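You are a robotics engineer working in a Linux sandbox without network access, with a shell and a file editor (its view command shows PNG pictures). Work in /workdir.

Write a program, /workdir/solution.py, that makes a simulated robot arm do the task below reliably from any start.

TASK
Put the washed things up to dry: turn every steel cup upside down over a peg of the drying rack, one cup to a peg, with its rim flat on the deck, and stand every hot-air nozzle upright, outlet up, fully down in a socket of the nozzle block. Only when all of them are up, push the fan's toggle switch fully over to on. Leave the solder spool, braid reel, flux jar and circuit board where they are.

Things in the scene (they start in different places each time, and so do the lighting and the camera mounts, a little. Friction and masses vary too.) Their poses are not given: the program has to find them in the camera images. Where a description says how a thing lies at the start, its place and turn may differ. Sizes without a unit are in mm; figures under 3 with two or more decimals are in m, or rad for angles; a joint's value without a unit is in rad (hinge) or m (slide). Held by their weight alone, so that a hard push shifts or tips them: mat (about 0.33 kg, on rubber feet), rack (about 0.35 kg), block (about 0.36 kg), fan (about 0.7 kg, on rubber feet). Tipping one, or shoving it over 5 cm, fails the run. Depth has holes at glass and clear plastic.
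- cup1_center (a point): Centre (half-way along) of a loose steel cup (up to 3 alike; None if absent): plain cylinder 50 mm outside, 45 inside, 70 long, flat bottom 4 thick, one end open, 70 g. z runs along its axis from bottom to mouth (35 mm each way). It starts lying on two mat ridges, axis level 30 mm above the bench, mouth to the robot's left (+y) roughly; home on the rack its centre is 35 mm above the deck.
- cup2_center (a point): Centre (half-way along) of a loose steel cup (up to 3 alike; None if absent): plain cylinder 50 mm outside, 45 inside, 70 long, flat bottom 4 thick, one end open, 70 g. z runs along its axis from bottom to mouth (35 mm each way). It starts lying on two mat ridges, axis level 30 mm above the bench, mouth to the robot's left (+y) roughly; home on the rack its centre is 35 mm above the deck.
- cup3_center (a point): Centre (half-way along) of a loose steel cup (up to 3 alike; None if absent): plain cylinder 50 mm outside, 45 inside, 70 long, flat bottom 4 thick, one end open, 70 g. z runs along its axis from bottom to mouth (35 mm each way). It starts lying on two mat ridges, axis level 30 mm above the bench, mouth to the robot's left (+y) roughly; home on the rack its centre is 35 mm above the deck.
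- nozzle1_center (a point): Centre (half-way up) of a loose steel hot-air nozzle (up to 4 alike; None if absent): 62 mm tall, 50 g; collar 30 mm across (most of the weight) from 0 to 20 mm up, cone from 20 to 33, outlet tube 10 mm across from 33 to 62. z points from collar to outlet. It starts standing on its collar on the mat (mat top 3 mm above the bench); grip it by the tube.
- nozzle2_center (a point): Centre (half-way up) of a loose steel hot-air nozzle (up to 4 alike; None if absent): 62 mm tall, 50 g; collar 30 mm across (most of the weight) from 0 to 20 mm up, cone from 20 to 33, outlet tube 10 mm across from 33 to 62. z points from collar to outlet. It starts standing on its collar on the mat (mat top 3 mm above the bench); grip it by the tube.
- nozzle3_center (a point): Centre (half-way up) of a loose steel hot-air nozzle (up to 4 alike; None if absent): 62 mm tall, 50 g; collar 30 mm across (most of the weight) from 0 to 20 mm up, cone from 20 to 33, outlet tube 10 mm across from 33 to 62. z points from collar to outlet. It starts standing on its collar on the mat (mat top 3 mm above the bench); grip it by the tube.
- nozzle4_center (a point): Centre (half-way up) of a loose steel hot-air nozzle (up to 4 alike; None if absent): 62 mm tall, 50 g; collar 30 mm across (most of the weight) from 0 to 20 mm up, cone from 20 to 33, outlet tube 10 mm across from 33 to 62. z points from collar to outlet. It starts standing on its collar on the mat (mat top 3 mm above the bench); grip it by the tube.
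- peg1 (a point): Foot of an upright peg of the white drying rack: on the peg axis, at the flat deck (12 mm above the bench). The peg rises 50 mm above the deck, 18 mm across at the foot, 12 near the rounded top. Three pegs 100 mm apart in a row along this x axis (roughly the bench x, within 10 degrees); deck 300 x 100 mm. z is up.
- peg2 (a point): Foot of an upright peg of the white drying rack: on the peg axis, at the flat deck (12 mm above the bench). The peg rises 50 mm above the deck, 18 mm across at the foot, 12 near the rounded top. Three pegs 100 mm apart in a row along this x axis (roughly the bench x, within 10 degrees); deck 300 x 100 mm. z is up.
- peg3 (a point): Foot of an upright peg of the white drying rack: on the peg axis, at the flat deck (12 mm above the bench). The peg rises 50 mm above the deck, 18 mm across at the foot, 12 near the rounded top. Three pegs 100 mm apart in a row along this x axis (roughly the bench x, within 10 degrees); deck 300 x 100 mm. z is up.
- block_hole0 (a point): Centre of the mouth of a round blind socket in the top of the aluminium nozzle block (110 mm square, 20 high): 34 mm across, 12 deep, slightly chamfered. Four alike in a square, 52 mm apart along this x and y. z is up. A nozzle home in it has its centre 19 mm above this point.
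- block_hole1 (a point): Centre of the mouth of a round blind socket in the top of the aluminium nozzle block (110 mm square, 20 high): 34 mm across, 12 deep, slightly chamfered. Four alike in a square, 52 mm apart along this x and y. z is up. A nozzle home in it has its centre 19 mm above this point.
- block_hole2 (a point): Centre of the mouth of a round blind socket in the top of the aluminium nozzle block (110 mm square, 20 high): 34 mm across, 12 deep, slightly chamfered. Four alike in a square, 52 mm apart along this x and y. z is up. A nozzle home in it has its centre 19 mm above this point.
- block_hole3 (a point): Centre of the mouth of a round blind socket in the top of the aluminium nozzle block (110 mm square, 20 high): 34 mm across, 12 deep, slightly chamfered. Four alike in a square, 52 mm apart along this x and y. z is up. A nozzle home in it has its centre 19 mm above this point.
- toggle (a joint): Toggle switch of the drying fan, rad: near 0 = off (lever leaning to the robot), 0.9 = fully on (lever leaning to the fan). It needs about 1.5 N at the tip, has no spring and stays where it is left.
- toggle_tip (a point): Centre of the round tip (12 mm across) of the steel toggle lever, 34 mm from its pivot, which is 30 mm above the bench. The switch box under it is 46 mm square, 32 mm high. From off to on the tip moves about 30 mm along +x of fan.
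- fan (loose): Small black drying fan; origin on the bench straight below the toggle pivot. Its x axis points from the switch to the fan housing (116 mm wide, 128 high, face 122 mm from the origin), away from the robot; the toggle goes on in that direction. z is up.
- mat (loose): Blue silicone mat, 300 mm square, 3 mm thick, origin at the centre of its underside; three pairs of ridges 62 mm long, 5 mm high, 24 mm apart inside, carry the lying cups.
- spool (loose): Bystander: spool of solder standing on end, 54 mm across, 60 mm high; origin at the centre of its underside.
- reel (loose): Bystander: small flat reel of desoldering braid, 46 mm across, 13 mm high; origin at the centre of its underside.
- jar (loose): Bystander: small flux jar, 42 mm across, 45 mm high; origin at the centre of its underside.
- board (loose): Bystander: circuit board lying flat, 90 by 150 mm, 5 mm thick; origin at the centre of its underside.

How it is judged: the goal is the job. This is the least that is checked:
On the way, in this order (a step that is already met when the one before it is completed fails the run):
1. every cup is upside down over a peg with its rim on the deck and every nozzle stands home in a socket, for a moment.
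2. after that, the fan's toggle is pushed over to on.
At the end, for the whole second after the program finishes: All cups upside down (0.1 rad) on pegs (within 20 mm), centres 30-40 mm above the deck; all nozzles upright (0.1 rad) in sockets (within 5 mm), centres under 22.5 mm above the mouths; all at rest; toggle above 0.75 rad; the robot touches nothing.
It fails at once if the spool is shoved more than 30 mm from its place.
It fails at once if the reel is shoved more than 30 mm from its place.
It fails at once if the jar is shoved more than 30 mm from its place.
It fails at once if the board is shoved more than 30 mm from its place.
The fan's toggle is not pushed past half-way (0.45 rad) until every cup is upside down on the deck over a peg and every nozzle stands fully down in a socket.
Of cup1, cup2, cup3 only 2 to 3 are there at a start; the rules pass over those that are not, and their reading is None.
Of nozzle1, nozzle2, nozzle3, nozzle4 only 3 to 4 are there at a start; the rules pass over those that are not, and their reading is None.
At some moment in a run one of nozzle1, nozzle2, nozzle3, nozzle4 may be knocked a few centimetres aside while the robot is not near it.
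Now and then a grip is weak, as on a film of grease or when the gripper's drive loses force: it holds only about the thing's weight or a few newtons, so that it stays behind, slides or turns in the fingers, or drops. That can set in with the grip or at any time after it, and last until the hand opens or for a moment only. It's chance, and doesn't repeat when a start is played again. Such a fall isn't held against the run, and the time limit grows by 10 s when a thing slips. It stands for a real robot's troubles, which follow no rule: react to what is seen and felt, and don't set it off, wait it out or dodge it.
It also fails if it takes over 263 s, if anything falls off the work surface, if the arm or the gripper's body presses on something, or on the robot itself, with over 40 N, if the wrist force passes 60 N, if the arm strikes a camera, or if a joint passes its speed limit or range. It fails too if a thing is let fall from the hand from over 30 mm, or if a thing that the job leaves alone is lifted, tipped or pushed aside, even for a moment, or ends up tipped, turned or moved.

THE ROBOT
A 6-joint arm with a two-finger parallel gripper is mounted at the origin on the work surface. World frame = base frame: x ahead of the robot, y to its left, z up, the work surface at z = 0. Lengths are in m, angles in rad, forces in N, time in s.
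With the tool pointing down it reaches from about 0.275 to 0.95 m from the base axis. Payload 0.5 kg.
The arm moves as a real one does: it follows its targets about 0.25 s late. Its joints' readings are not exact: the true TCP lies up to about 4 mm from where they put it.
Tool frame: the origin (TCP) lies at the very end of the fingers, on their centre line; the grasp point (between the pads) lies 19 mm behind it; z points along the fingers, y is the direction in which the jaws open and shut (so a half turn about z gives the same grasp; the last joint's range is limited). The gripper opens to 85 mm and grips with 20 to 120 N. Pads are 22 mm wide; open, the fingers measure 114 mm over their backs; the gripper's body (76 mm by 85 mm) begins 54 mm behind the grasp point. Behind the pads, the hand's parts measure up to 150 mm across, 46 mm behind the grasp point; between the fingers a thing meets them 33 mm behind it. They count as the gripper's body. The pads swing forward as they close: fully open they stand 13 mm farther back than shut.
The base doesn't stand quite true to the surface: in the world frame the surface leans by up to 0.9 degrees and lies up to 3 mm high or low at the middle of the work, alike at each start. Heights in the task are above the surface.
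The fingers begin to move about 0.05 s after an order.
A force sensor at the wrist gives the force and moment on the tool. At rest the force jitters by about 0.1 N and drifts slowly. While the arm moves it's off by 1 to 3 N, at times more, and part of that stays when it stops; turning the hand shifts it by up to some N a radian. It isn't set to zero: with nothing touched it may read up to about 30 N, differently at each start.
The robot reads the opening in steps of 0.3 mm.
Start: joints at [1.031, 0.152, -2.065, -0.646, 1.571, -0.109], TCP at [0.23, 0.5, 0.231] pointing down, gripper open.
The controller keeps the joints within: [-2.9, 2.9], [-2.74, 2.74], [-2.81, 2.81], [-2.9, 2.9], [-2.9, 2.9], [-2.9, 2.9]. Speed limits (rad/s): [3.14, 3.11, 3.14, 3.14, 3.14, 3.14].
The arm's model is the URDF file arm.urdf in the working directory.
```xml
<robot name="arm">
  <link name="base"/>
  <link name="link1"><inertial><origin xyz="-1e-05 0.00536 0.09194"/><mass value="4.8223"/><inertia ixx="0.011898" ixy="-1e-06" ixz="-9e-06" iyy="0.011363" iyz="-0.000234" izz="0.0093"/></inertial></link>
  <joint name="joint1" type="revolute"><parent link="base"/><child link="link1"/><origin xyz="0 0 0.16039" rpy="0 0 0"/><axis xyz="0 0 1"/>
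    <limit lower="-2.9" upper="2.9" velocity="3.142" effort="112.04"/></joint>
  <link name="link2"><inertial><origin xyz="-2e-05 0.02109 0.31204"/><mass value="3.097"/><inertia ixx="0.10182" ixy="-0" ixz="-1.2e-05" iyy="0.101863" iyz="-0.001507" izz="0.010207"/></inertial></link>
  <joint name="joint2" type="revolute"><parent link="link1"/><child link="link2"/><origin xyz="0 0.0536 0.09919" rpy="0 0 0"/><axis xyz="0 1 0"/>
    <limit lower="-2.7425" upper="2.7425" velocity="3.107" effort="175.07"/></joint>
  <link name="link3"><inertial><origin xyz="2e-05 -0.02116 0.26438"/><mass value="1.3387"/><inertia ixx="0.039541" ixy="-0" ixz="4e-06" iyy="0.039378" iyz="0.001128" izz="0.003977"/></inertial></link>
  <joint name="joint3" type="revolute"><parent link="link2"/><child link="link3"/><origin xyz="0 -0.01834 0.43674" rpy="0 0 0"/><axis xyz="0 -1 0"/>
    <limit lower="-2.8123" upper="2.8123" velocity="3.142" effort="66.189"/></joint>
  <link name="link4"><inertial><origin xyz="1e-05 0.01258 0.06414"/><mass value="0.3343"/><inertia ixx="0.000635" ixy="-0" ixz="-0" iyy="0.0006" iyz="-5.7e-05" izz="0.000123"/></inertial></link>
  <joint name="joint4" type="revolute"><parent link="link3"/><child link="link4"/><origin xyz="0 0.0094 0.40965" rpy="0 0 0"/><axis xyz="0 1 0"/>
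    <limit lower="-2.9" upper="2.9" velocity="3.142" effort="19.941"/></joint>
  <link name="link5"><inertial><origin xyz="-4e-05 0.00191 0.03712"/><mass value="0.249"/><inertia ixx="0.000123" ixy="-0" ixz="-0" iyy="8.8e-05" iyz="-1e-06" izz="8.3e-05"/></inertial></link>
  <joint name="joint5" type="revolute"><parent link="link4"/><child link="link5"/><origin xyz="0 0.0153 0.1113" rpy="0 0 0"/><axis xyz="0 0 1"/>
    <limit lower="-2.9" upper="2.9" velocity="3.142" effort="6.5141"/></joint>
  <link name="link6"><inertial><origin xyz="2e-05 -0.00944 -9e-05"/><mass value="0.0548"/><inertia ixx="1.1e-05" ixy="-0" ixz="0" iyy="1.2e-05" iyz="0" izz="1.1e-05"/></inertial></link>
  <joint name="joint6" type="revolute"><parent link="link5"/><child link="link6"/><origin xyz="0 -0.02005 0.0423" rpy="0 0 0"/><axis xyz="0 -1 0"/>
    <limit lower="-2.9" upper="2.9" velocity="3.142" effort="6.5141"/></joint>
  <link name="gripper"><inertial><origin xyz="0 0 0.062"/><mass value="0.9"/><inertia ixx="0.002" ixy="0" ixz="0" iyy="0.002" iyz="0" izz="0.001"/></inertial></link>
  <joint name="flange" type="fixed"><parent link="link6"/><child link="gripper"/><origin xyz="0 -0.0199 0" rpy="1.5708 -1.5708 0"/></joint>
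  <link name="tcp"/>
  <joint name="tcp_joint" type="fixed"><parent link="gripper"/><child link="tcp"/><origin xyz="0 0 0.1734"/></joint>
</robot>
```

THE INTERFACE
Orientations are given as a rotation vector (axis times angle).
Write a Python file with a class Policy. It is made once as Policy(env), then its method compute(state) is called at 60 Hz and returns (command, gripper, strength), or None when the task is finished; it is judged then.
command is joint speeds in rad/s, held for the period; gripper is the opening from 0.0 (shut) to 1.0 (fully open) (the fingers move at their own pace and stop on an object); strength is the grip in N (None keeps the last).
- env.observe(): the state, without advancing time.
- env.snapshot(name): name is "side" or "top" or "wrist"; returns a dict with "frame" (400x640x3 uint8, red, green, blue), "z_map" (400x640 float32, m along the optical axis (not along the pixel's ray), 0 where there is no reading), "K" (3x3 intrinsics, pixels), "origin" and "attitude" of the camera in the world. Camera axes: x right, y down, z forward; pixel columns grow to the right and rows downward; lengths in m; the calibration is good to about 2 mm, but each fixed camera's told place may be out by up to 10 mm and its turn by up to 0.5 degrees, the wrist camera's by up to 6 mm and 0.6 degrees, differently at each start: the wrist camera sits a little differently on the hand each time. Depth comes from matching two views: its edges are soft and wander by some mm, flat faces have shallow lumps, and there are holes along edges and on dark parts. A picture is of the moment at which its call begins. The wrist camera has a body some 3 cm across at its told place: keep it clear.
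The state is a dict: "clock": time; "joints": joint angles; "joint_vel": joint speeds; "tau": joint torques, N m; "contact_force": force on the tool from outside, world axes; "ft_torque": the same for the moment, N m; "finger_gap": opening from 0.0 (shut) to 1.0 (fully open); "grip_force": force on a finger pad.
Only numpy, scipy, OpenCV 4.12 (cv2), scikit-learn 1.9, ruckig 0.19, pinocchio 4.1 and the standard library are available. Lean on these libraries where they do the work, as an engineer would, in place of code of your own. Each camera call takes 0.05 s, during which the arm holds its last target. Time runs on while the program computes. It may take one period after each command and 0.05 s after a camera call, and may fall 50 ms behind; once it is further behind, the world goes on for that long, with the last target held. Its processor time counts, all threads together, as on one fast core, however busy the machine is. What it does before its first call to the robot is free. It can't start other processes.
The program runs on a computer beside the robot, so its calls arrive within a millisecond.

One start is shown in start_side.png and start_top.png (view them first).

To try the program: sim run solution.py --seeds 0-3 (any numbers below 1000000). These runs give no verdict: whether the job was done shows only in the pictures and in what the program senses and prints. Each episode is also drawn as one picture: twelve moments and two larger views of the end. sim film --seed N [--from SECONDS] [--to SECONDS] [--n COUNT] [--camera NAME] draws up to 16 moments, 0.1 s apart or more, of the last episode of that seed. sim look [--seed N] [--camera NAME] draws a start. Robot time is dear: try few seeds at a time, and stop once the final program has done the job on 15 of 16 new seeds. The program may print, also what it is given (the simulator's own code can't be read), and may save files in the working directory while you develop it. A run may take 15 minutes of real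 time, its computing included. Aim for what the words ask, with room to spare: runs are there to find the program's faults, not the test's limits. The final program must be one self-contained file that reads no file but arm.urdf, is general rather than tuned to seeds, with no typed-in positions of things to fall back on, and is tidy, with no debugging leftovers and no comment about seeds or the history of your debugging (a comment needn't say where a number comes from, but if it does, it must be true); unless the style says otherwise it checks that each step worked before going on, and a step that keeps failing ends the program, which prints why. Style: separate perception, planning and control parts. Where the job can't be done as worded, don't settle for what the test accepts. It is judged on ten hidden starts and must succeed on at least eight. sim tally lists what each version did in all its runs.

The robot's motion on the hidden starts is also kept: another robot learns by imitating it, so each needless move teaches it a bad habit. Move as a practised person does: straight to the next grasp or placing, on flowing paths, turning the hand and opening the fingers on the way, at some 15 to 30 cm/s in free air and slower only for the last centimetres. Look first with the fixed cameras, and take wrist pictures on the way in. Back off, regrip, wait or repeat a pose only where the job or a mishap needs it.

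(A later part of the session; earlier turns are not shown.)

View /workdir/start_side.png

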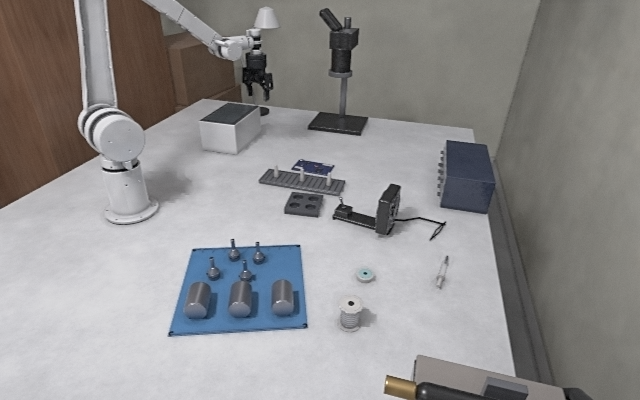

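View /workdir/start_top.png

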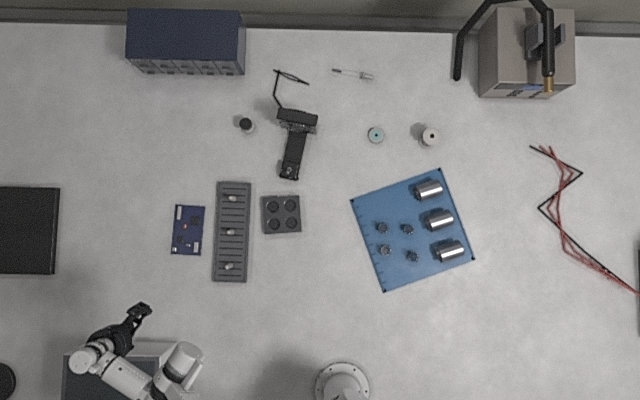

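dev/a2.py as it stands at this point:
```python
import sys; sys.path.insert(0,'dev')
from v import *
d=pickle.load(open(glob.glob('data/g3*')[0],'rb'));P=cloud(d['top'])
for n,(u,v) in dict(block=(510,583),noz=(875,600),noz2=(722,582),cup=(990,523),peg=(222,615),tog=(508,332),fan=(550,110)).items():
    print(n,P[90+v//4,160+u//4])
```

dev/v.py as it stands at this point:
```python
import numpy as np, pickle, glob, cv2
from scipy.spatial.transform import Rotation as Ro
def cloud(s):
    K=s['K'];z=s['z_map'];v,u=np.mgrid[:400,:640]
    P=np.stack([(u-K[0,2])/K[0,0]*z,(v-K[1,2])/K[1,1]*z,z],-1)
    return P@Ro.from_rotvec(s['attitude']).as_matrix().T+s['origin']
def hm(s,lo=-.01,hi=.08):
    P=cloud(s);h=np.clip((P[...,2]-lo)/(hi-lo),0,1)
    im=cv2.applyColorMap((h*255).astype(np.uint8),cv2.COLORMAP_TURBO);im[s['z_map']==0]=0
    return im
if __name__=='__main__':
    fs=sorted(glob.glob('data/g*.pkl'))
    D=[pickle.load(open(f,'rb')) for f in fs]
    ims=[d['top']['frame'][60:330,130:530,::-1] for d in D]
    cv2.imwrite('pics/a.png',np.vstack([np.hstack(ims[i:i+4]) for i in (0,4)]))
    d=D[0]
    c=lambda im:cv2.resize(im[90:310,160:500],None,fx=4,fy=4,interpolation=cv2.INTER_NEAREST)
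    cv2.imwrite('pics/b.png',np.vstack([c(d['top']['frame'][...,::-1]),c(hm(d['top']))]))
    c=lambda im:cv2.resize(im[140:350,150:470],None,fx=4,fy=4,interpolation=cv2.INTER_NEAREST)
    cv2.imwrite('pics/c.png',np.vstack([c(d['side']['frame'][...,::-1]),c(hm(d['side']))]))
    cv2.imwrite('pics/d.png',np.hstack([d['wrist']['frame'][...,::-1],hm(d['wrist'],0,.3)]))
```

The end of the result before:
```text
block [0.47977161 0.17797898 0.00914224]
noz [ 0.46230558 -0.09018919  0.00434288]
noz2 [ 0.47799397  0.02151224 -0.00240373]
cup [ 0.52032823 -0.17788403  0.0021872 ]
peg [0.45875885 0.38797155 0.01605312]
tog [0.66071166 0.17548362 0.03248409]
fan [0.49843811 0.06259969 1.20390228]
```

```bash
cd /workdir; sed -i 's/g3\*/g0*/' dev/a2.py; python dev/a2.py
cat > dev/explore.py <<'E'
import numpy as np, pickle, pinocchio as pin
from scipy.spatial.transform import Rotation as Ro
m=pin.buildModelFromUrdf('arm.urdf');dd=m.createData();fid=m.getFrameId('tcp')
def ik(q,p,R):
    q=q.copy()
    for _ in range(60):
        J=pin.computeFrameJacobian(m,dd,q,fid,pin.LOCAL_WORLD_ALIGNED);pin.framesForwardKinematics(m,dd,q);T=dd.oMf[fid]
        e=np.r_[p-T.translation,pin.log3(R@T.rotation.T)];dq=np.linalg.solve(J,e);q+=dq*min(1,.3/abs(dq).max())
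    return q
def down(yaw,tilt=0):
    return Ro.from_euler('z',yaw).as_matrix()@Ro.from_euler('y',-tilt).as_matrix()@np.diag([1.,-1,-1])
class Policy:
    def __init__(s,env): s.env=env;s.g=s.run();s.log=[];s.snaps=[];s.grip=1.
    def compute(s,st):
        s.st=st
        v=next(s.g,None)
        if v is None:
            pickle.dump((s.log,s.snaps),open('data/explore.pkl','wb'));return None
        s.q=s.q+v/60;s.log.append((st,s.q.copy(),s.grip));return v,s.grip,40.
    def snap(s,n):
        st=s.env.observe();s.snaps.append((n,st,s.env.snapshot('wrist')))
    def go(s,p,R,T,n,mid=True):
        q0=s.q.copy();q1=ik(q0,np.array(p),R);N=int(T*60);print(n,q1.round(2))
        for i in range(1,N+1):
            u=i/N;w=u**3*(10-15*u+6*u*u)
            if mid and i==int(N*.75): s.snap(n+'_mov')
            yield (q0+(q1-q0)*w-s.q)*60
        for i in range(45): yield np.zeros(6)
        s.snap(n)
    def run(s):
        s.q=s.st['joints'].copy();s.snap('start')
        yield from s.go(BLOCK+[0,0,.10],down(0),2,'block')
        s.grip=.35
        yield from s.go(NOZ+[0,0,.10],down(0),1.5,'noz')
        s.grip=.8
        yield from s.go(CUP+[0,-.05,.10],down(1.5,.785),2,'cup')
        s.grip=0
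        yield from s.go(TOG+[-.05,0,.10],down(0),2,'tog')
BLOCK,NOZ,CUP,TOG=np.array(PTS)
E

```

```text
block [0.4779765  0.1771411  0.02688253]
noz [ 0.46765156 -0.08812106  0.06127204]
noz2 [0.48045395 0.02174428 0.05864777]
cup [ 0.52635008 -0.17127804  0.06730949]
peg [0.4528795  0.37878001 0.06591469]
tog [0.65754034 0.17836102 0.0681859 ]
fan [0.80675149 0.14941452 0.13115173]
```

```bash
cd /workdir; sed -i 's/PTS/[[.478,.177,0],[.468,-.088,0],[.526,-.171,0],[.657,.178,0]]/' dev/explore.py; sim run dev/explore.py --seeds 2; cat > dev/a3.py <<'E'
import sys; sys.path.insert(0,'dev')
from v import *
import pinocchio as pin
np.set_printoptions(precision=4,suppress=True,linewidth=150)
m=pin.buildModelFromUrdf('arm.urdf');dd=m.createData();fid=m.getFrameId('tcp')
log,sn=pickle.load(open('data/explore.pkl','rb'))
t=np.array([l[0]['clock'] for l in log]);q=np.array([l[0]['joints'] for l in log]);qt=np.array([l[1] for l in log])
print(np.unique(np.diff(t).round(4)))
from scipy.optimize import least_squares
tt=np.arange(0,t[-1],1/600)
from scipy.signal import lfilter
for j in range(6):
    u=np.interp(tt,t+1/60,qt[:,j])-qt[0,j]
    def f(x):
        y=u
        for tau in x[1:]:
            a=np.exp(-1/600/max(tau,1e-4));y=lfilter([1-a],[1,-a],y)
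        return np.interp(t-x[0],tt,y)+qt[0,j]-q[:,j]
    r=least_squares(f,[.1,.1,.03]);print(j,r.x,abs(r.fun).max(),(q-qt)[-1,j])
F=np.array([l[0]['contact_force'] for l in log]);print(np.c_[t,F,[l[0]['finger_gap'] for l in log],[l[2] for l in log],[l[0]['grip_force'] for l in log]][::8])
for n,st,w in sn:
    pin.framesForwardKinematics(m,dd,st['joints']);T=dd.oMf[fid];print(n,T.rotation.T@(w['origin']-T.translation))
rows=[np.hstack([w['frame'][...,::-1],hm(w)]) for n,st,w in sn[1:]]
cv2.imwrite('pics/a.png',np.vstack(rows[:4]));cv2.imwrite('pics/b.png',np.vstack(rows[4:]))
E
python dev/a3.py
```

View /workdir/pics/a.png

View /workdir/pics/b.png

```text
seed 2: ran (12.25 s)
  peaks (forces smoothed over 0.04 s; joint_speed as a share of its limit): {'wrist_N': 1.13, 'joint_speed': 0.71}
  printed:
    block [ 0.24  0.35 -2.27 -1.05  1.57  0.24]
    noz [-0.31  0.3  -2.36 -1.09  1.57 -0.31]
    cup [-0.72  0.54 -1.86 -0.29  2.17 -2.39]
    tog [ 0.19  0.54 -1.94 -0.9   1.57  0.19]
seed 2 drawn, picture: /workdir/pics/film_9_2.png
1 run
[0.0166 0.0167 0.0667]
0 [0.1192 0.126  0.0001] 0.005186558635131636 -0.0002770141051833541
1 [0.134  0.1424 0.0001] 0.006927275372325736 -0.00014703020882467221
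2 [0.1221 0.139  0.0001] 0.007593624555813028 0.0010272688486996362
3 [ 0.1071  0.14   -0.    ] 0.0043069273666993535 -0.0005315582859461987
4 [0.102  0.1434 0.    ] 0.002176641914599431 0.00012028131641694806
5 [0.0622 0.1277 0.0528] 0.004960671359580782 -0.00016077765888200535
[[ 0.     -0.1802 -1.4653 -6.1922  1.0009  1.      0.    ]
 [ 0.1833 -0.2296 -1.5503 -6.1369  1.0009  1.      0.    ]
 [ 0.3167 -0.1464 -1.5279 -6.2387  1.0009  1.      0.    ]
 [ 0.45   -0.4038 -1.5009 -6.5838  1.0009  1.      0.    ]
 [ 0.5833 -0.011  -0.991  -5.4057  1.0009  1.      0.    ]
 [ 0.7167 -0.0296 -1.3168 -5.2746  1.0009  1.      0.    ]
 [ 0.85   -0.6026 -1.1689 -5.9125  1.0009  1.      0.    ]
 [ 0.9833 -0.9895 -0.9808 -4.5045  1.0009  1.      0.    ]
 [ 1.1167  0.1514 -1.4779 -5.4511  1.0009  1.      0.    ]
 [ 1.25   -0.2799 -2.2459 -6.9896  1.0009  1.      0.    ]
 [ 1.3833 -0.1542 -2.465  -8.0964  1.0009  1.      0.    ]
 [ 1.5167  1.0353 -1.5349 -7.3011  1.0009  1.      0.    ]
 [ 1.7    -0.2631 -2.935  -7.2542  1.0009  1.      0.    ]
 [ 1.8333  0.2417 -2.191  -6.8747  1.0009  1.      0.    ]
 [ 1.9667 -0.484  -1.7629 -6.0544  1.0009  1.      0.    ]
 [ 2.1    -0.6044 -2.2888 -6.7444  1.0009  1.      0.    ]
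 [ 2.2333 -1.0991 -1.7801 -6.3362  1.0009  1.      0.    ]
 [ 2.3667 -1.012  -1.77   -5.9816  1.0009  1.      0.    ]
 [ 2.5    -0.8666 -1.9245 -6.2992  1.0009  1.      0.    ]
 [ 2.6333 -0.7534 -1.9677 -6.2689  1.0009  1.      0.    ]
 [ 2.7667 -0.7341 -1.8524 -6.1529  1.0009  1.      0.    ]
 [ 2.95   -0.758  -1.9918 -6.1607  1.0009  0.35    0.    ]
 [ 3.0833 -0.7004 -1.8909 -6.215   0.803   0.35    0.    ]
 [ 3.2167 -0.7772 -2.1509 -6.2643  0.5746  0.35    0.    ]
 [ 3.35   -0.2211 -1.9239 -5.7367  0.3539  0.35    0.    ]
 [ 3.4833 -1.2359 -1.2832 -6.157   0.3501  0.35    0.    ]
 [ 3.6167 -1.4251 -2.4809 -6.0933  0.3501  0.35    0.    ]
 [ 3.75   -1.0536 -1.3873 -5.4957  0.3501  0.35    0.    ]
 [ 3.8833 -1.004  -1.0054 -5.3991  0.3501  0.35    0.    ]
 [ 4.0667  0.7488 -2.6608 -7.0964  0.3501  0.35    0.    ]
 [ 4.2    -1.1783 -1.7735 -5.7745  0.3501  0.35    0.    ]
 [ 4.3333  0.1201 -2.1674 -6.5374  0.3501  0.35    0.    ]
 [ 4.4667 -1.1723 -1.6209 -6.0347  0.3501  0.35    0.    ]
 [ 4.6    -0.6598 -2.075  -5.8102  0.3501  0.35    0.    ]
 [ 4.7333 -0.3382 -2.0903 -5.8114  0.3501  0.35    0.    ]
 [ 4.8667 -0.4234 -1.9645 -6.1967  0.3501  0.35    0.    ]
 [ 5.     -0.486  -1.928  -6.3626  0.3501  0.35    0.    ]
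 [ 5.1333 -0.4679 -2.0057 -6.2627  0.3501  0.35    0.    ]
 [ 5.3167 -0.438  -1.8906 -6.2525  0.3653  0.8     0.    ]
 [ 5.45   -0.5226 -1.9607 -6.1317  0.5937  0.8     0.    ]
 [ 5.5833 -0.9806 -1.4922 -5.6814  0.7954  0.8     0.    ]
 [ 5.7167 -0.5825 -2.0902 -5.8417  0.7992  0.8     0.    ]
 [ 5.85   -1.1225 -2.2206 -5.9087  0.7992  0.8     0.    ]
 [ 5.9833 -0.606  -1.68   -6.4484  0.7992  0.8     0.    ]
 [ 6.1167 -0.8803 -1.8372 -6.3153  0.7992  0.8     0.    ]
 [ 6.25   -0.7578 -2.6557 -6.0121  0.7992  0.8     0.    ]
 [ 6.3833 -0.6648 -1.3705 -7.4525  0.7992  0.8     0.    ]
 [ 6.5167  0.3825 -2.4819 -6.5351  0.7992  0.8     0.    ]
 [ 6.65   -0.512  -2.5552 -7.9325  0.7992  0.8     0.    ]
 [ 6.8333  0.8149 -2.1904 -6.2059  0.7992  0.8     0.    ]
 [ 6.9667  0.1051 -1.8947 -6.3523  0.7992  0.8     0.    ]
 [ 7.1    -0.0622 -1.5542 -5.8691  0.7992  0.8     0.    ]
 [ 7.2333 -0.4062 -1.9139 -6.0758  0.7992  0.8     0.    ]
 [ 7.3667 -0.4129 -1.2147 -6.272   0.7992  0.8     0.    ]
 [ 7.5    -0.1297 -1.4573 -6.4664  0.7992  0.8     0.    ]
 [ 7.6333 -0.2334 -1.6541 -6.3967  0.7992  0.8     0.    ]
 [ 7.7667 -0.3436 -1.5488 -6.5404  0.7992  0.8     0.    ]
 [ 7.9    -0.4493 -1.6232 -6.549   0.7992  0.8     0.    ]
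 [ 8.0333 -0.2328 -1.5786 -6.3334  0.7992  0.8     0.    ]
 [ 8.2167 -0.1736 -1.5932 -6.4589  0.704   0.      0.    ]
 [ 8.35   -0.1707 -1.4743 -6.3835  0.4719  0.      0.    ]
 [ 8.4833  0.0164 -2.4015 -6.4917  0.2359  0.      0.    ]
 [ 8.6167 -0.7532 -2.5853 -7.2519  0.0076  0.      0.    ]
 [ 8.75    0.6319 -2.3408 -7.4687  0.      0.      0.    ]
 [ 8.8833 -0.7018 -2.3549 -6.7075  0.      0.      0.    ]
 [ 9.0167 -1.5454 -2.5557 -6.415   0.      0.      0.    ]
 [ 9.15    1.2226 -3.5115 -7.2091  0.      0.      0.    ]
 [ 9.2833  0.3324 -2.9232 -6.642   0.      0.      0.    ]
 [ 9.4167 -0.4759 -1.286  -5.9787  0.      0.      0.    ]
 [ 9.55    1.285  -1.824  -7.5007  0.      0.      0.    ]
 [ 9.7333  0.1278 -2.1927 -6.8108  0.      0.      0.    ]
 [ 9.8667 -0.8414 -1.6638 -6.7295  0.      0.      0.    ]
 [10.     -1.6036 -1.2601 -5.0717  0.      0.      0.    ]
 [10.1333 -0.6869 -2.2799 -6.1541  0.      0.      0.    ]
 [10.2667 -0.6343 -2.3399 -6.3635  0.      0.      0.    ]
 [10.4    -1.0851 -2.0279 -6.3112  0.      0.      0.    ]
 [10.5333 -0.916  -2.0436 -6.4407  0.      0.      0.    ]
 [10.6667 -0.6142 -2.017  -6.4505  0.      0.      0.    ]
 [10.8    -0.6784 -2.1454 -6.1798  0.      0.      0.    ]]
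start [ 0.0695  0.0112 -0.1431]
block_mov [ 0.0695  0.0112 -0.1431]
block [ 0.0695  0.0112 -0.1431]
noz_mov [ 0.0695  0.0112 -0.1431]
noz [ 0.0695  0.0112 -0.1431]
cup_mov [ 0.0695  0.0112 -0.1431]
cup [ 0.0695  0.0112 -0.1431]
tog_mov [ 0.0695  0.0112 -0.1431]
tog [ 0.0695  0.0112 -0.1431]
```

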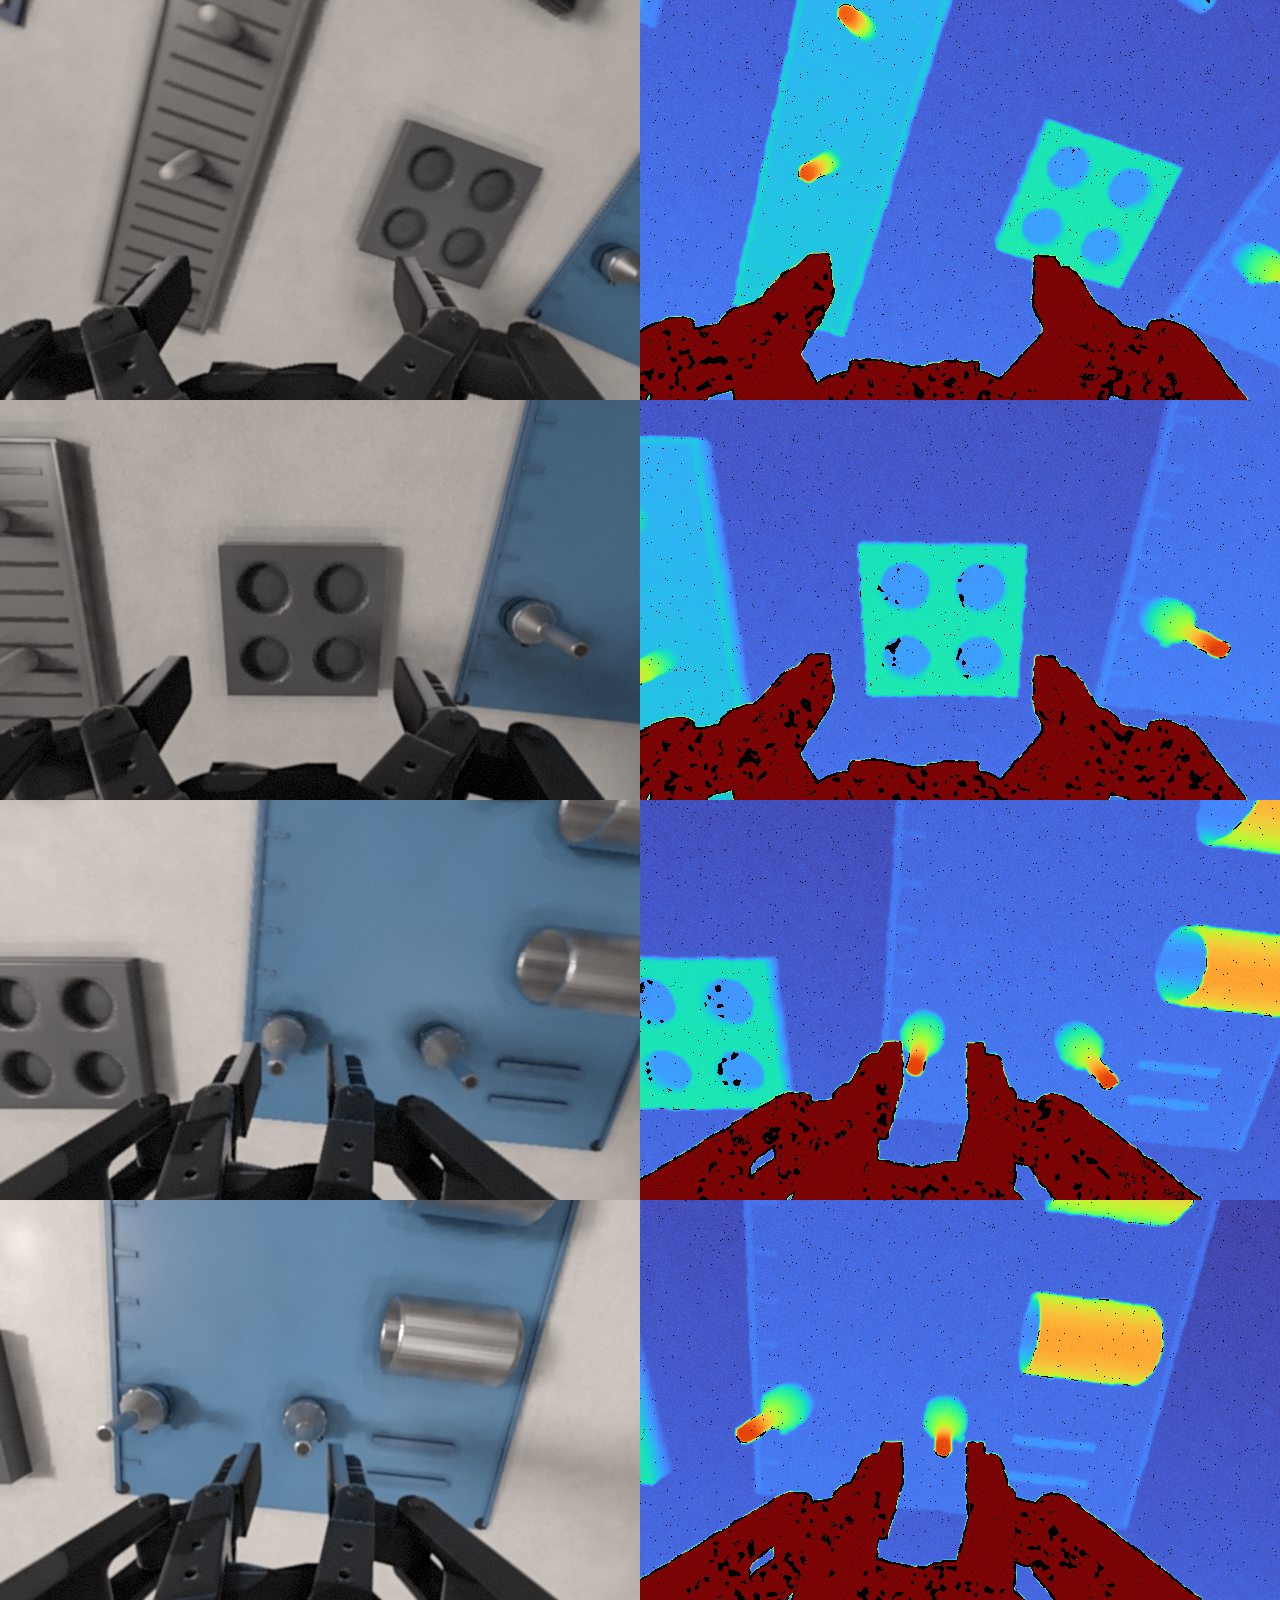

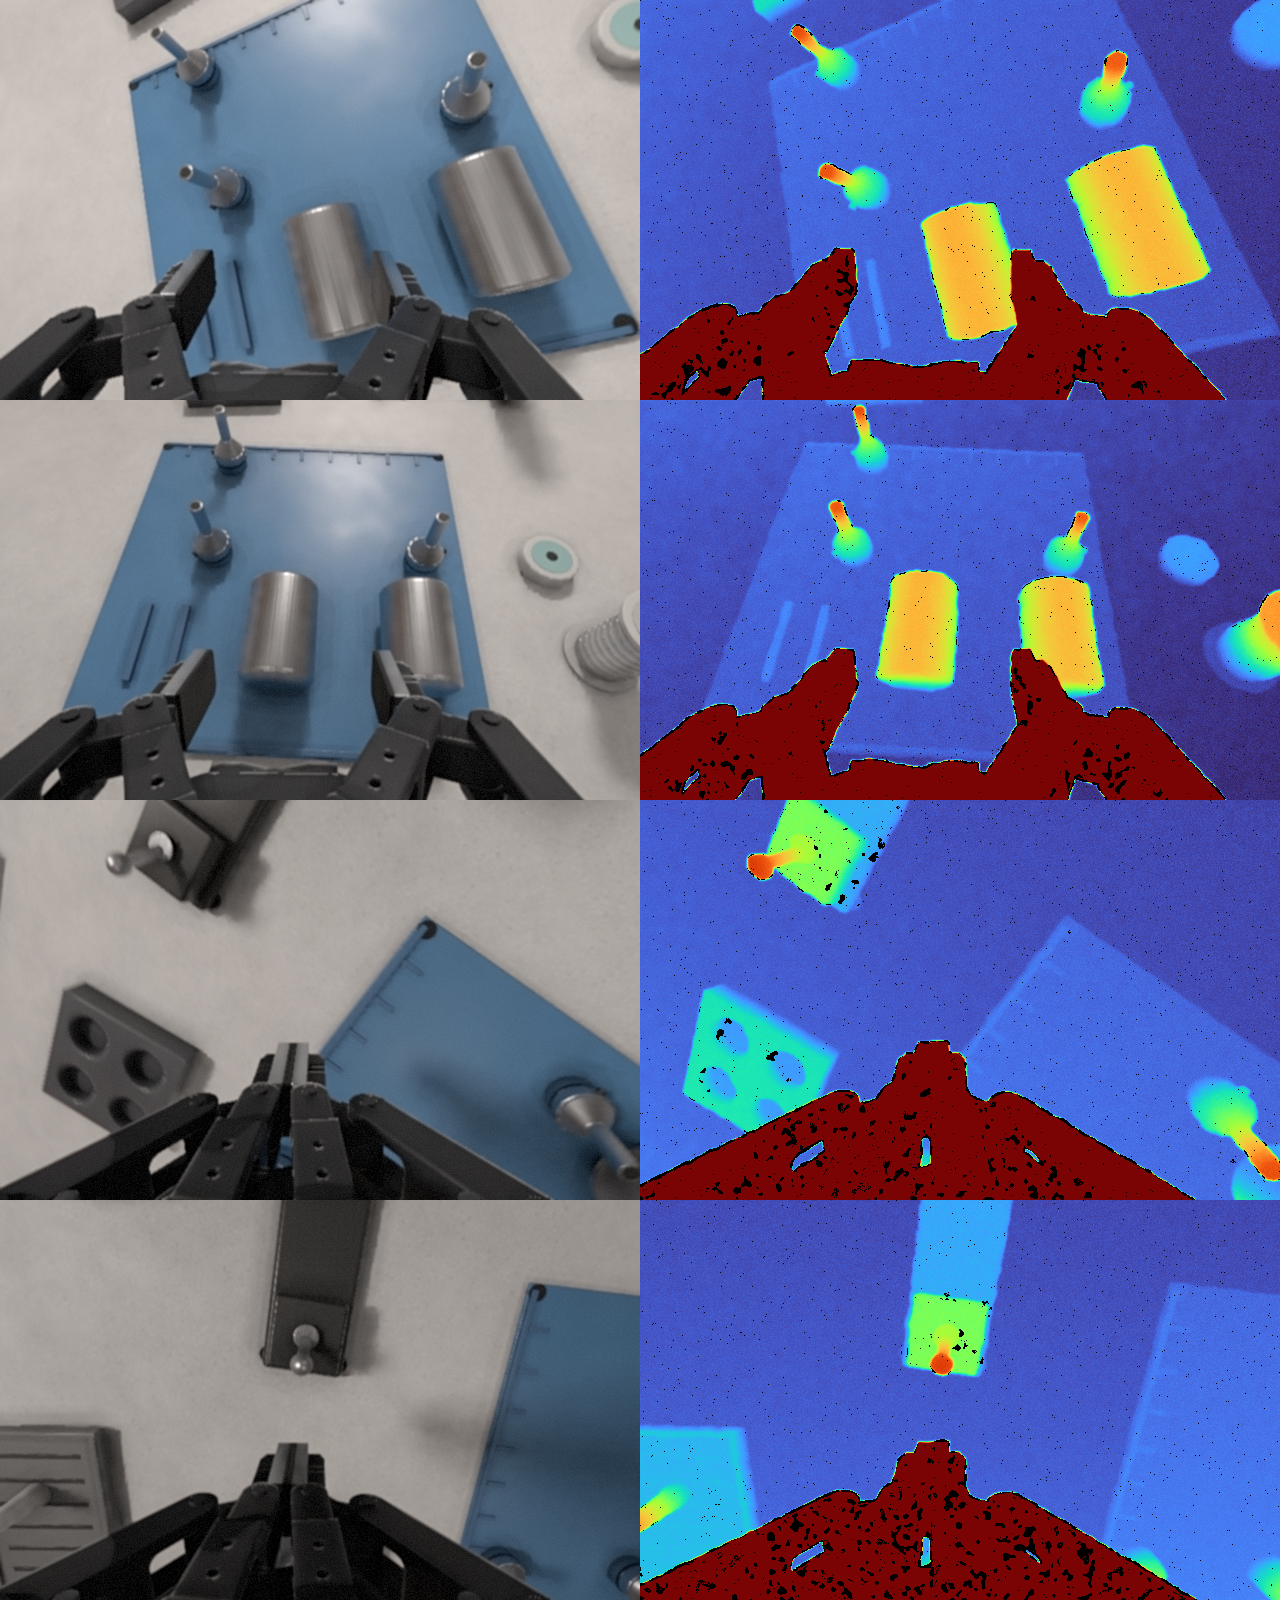

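```bash
cd /workdir; cat > dev/p1_head.py <<'E'
"""Put the washed cups and nozzles up to dry, then switch the fan on.

Perception  finds things coarsely from above, and fits their shapes to wrist depth pictures.
Planning    chooses grips and placings, and lays rounded routes over a height map.
Control     follows a route, takes corrections on the way, and runs the job step by step.

Units are m, rad, N and s. Two frames are used: the world (the robot's base), and the map,
which is the bench as the top camera sees it, z being the height above the bench.
"""
from collections import deque
from dataclasses import dataclass, field

import cv2
import numpy as np
import pinocchio as pin
import ruckig
from scipy import ndimage
from scipy.interpolate import CubicSpline
from scipy.optimize import least_squares
from scipy.spatial.transform import Rotation

cv2.setNumThreads(1)

DT = 1 / 60
EX, EY, EZ = np.eye(3)

# The hand, in the tool frame.
MAX_GAP = 0.085
PAD_HALF_WIDTH = 0.011
PAD_LENGTH = 0.0375
PAD_THICKNESS = 0.0065

# The fixtures.
DECK_HEIGHT, PEG_HEIGHT = 0.012, 0.050
PEGS = np.array([[x, 0.0, DECK_HEIGHT] for x in (-0.1, 0.0, 0.1)])
BLOCK_HEIGHT, SOCKET_RADIUS, SOCKET_DEPTH = 0.020, 0.017, 0.012
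SOCKETS = np.array([[x, y, BLOCK_HEIGHT] for x in (-0.026, 0.026) for y in (-0.026, 0.026)])
MAT_HEIGHT = 0.003
PIVOT_HEIGHT, LEVER_LENGTH, BALL_RADIUS, TOGGLE_ON = 0.030, 0.034, 0.006, 0.9


class Mishap(Exception):
    """A step went wrong in a way that another try may mend."""


class GiveUp(Exception):
    """The job cannot go on."""


# ======================================================================================
# Geometry
# ======================================================================================

def norm(v):
    return np.sqrt(np.sum(np.square(v), axis=-1))


def unit(v):
    return v / norm(v)


def yawed(angle):
    return pin.exp3(angle * EZ)


def angle_between(a, b):
    return float(np.arccos(np.clip(a @ b, -1.0, 1.0)))


def turn_onto(a, b):
    """The smallest rotation that takes the unit vector a to b."""
    return pin.Quaternion.FromTwoVectors(a, b).matrix()


def placed(pose, points):
    return points @ pose.rotation.T + pose.translation


def local(pose, points):
    return (points - pose.translation) @ pose.rotation


def shifted(pose, step):
    return pin.SE3(pose.rotation, pose.translation + step)


def axis_pose(centre, axis):
    """Pose of a round thing from its centre and its z axis."""
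    return pin.SE3(turn_onto(EZ, unit(axis)), np.array(centre, dtype=float))


def axis_of(pose):
    return pose.rotation[:, 2].copy()


def pad_setback(gap):
    """How far behind the TCP the swinging fingers end at this opening."""
    link = 0.057
    return link - np.sqrt(link ** 2 - (gap / 2 - 0.006) ** 2)


def toggle_tip(angle):
    """Centre of the lever's ball in the fan's frame."""
    lean = angle - TOGGLE_ON / 2
    return PIVOT_HEIGHT * EZ + LEVER_LENGTH * np.array([np.sin(lean), 0.0, np.cos(lean)])


def box_distance(points, centre, half):
    """Signed distance to a box, in two or three dimensions."""
    q = np.abs(points - centre) - half
    return norm(np.maximum(q, 0.0)) + np.minimum(q.max(axis=-1), 0.0)


def outline_distance(points, outline):
    """Distance to the surface that a line of (radius, z) corners sweeps about the z axis."""
    start, edge = outline[:-1], np.diff(outline, axis=0)
    r = np.hypot(points[:, :1], points[:, 1:2]) - start[:, 0]
    z = points[:, 2:] - start[:, 1]
    along = np.clip((r * edge[:, 0] + z * edge[:, 1]) / norm(edge) ** 2, 0.0, 1.0)
    return np.sqrt(((r - along * edge[:, 0]) ** 2 + (z - along * edge[:, 1]) ** 2).min(axis=1))


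@dataclass(frozen=True, eq=False)
class Kind:
    """A sort of washed thing. Its z axis is the one that points down when it is home."""
    name: str
    outline: np.ndarray
    radius: float
    half_length: float
    grip_at: float        # place of the grip on the thing's axis
    grip_depth: float     # how far behind the TCP that place is held
    grip_width: float
    open_gap: float
    strength: float
    home_height: float    # of its centre, above the peg's foot or the socket's mouth
    entry: float          # length of the straight way into its home
    creep: float          # length of the slow end of that way
    play: float           # how far off centre it may be at home

    def distance(self, points):
        return outline_distance(points, self.outline)

    def skin(self):
        """Points spread over the surface."""
        rings = np.vstack([np.linspace(a, b, 2 + int(norm(b - a) / 0.008))
                           for a, b in zip(self.outline[:-1], self.outline[1:])])
        turns = np.linspace(0, 2 * np.pi, 20, endpoint=False)
        return np.vstack([np.c_[r * np.cos(turns), r * np.sin(turns), np.full(20, z)]
                          for r, z in rings])

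    def reach_below(self, axis):
        """How far the thing extends below its centre."""
        level = np.hypot(axis[0], axis[1])
        return float(np.max(self.outline[:, 0] * level - self.outline[:, 1] * axis[2]))


CUP = Kind("cup", 1e-3 * np.array([[0, -35], [25, -35], [25, 35], [22.5, 35], [22.5, -31],
                                   [0, -31]]),
           radius=0.025, half_length=0.035, grip_at=-0.015, grip_depth=0.019, grip_width=0.050,
           open_gap=0.070, strength=40.0, home_height=0.035, entry=0.055, creep=0.005, play=0.015)
NOZZLE = Kind("nozzle", 1e-3 * np.array([[0, -31], [5, -31], [5, -2], [15, 11], [15, 31],
                                         [0, 31]]),
              radius=0.015, half_length=0.031, grip_at=-0.019, grip_depth=0.012, grip_width=0.010,
              open_gap=0.032, strength=25.0, home_height=0.019, entry=0.035, creep=0.013, play=0.004)
PEG_OUTLINE = 1e-3 * np.array([[0, 50], [4.2, 48.2], [6, 44], [9, 0]])


def rack_distance(points):
    deck = box_distance(points, [0, 0, DECK_HEIGHT / 2], [0.15, 0.05, DECK_HEIGHT / 2])
    nearest = PEGS[np.abs(points[:, :1] - PEGS[:, 0]).argmin(axis=1)]
    peg = outline_distance(points - nearest, PEG_OUTLINE)
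    return np.minimum(np.minimum(np.abs(deck), peg), np.abs(points[:, 2]))


def block_distance(points):
    body = box_distance(points, [0, 0, 0], [0.055, 0.055, BLOCK_HEIGHT])
    off_axis = norm(np.abs(points[:, :2]) - np.abs(SOCKETS[0, :2]))
    socket = box_distance(np.c_[off_axis, points[:, 2]], [0, BLOCK_HEIGHT],
                          [SOCKET_RADIUS, SOCKET_DEPTH])
    return np.minimum(np.maximum(body, -socket), points[:, 2])


def pad_distance(points):
    """Signed distance to the pads of the fully open hand."""
    half = np.array([PAD_HALF_WIDTH, PAD_THICKNESS / 2, PAD_LENGTH / 2])
    centre = [0.0, MAX_GAP / 2 + half[1], -pad_setback(MAX_GAP) - half[2]]
    return box_distance(np.c_[points[:, 0], np.abs(points[:, 1]), points[:, 2]], centre, half)


def rack_height(x, y):
    return DECK_HEIGHT * ((np.abs(x) < 0.15) & (np.abs(y) < 0.05)) + PEG_HEIGHT * (
        np.hypot(np.abs(np.abs(x) - 0.05) - 0.05, y) < 0.007) * (np.abs(x) < 0.11)


def block_height(x, y):
    in_socket = np.hypot(np.abs(x) - 0.026, np.abs(y) - 0.026) < SOCKET_RADIUS
    return BLOCK_HEIGHT * (np.maximum(np.abs(x), np.abs(y)) < 0.055) - SOCKET_DEPTH * in_socket


def fan_height(x, y):
    plate = 0.010 * ((x > -0.028) & (x < 0.122) & (np.abs(y) < 0.028))
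    box = 0.032 * (np.maximum(np.abs(x), np.abs(y)) < 0.023)
    housing = 0.128 * ((x > 0.122) & (x < 0.155) & (np.abs(y) < 0.058))
    return np.maximum(np.maximum(plate, box), housing)


E
cat > dev/a4.py <<'E'
import sys; sys.path.insert(0,'dev')
from v import *
log,sn=pickle.load(open('data/explore.pkl','rb'))
np.set_printoptions(precision=4,suppress=True,linewidth=150)
def ortho(P,x0,y0,n,res,lo,hi):
    im=np.full((n,n),-1.);i=((P[:,0]-x0)/res).astype(int);j=((P[:,1]-y0)/res).astype(int);k=(i>=0)&(i<n)&(j>=0)&(j<n)
    np.maximum.at(im,(i[k],j[k]),P[k,2]);c=cv2.applyColorMap((np.clip((im-lo)/(hi-lo),0,1)*255).astype(np.uint8),cv2.COLORMAP_TURBO);c[im==-1]=0;return c[::-1,::-1]
D=[pickle.load(open(f,'rb')) for f in sorted(glob.glob('data/g*.pkl'))]
ims=[]
for d in D[:2]:
    P=cloud(d['top'])[d['top']['z_map']>0];ims.append(cv2.resize(ortho(P,-.2,-.8,400,.004,-.02,.2),None,fx=2,fy=2,interpolation=0))
cv2.imwrite('pics/a.png',np.hstack(ims))
def scat(P,ax,c,sc=5000):
    im=np.zeros((450,900,3),np.uint8)
    for g in range(-90,91,10): cv2.line(im,(450+g*5,0),(450+g*5,450),(50,50,50));cv2.line(im,(0,420+g*5),(900,420+g*5),(50,50,50))
    for p in P: cv2.circle(im,(int(450+(p[ax]-c)*sc),int(420-p[2]*sc)),0,(255,255,255))
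    return im
S={n:cloud(w)[w['z_map']>0] for n,st,w in sn}
P=S['tog'];a=scat(P[(abs(P[:,1]-.172)<.006)],0,.67);b=scat(P[(abs(P[:,0]-.67)<.02)],1,.172)
P=S['block'];c=scat(P[(abs(P[:,1]-.2)<.004)],0,.478);e=scat(P[(abs(P[:,0]-.5)<.004)],1,.177)
P=S['noz'];f=scat(P[(abs(P[:,1]+.088)<.004)],0,.468)
P=S['cup'];g=scat(P[(abs(P[:,0]-.526)<.006)],1,-.171)
cv2.imwrite('pics/b.png',np.vstack([np.hstack([a,b]),np.hstack([c,e]),np.hstack([f,g])]))
E
python dev/a4.py
```

View /workdir/pics/a.png

View /workdir/pics/b.png

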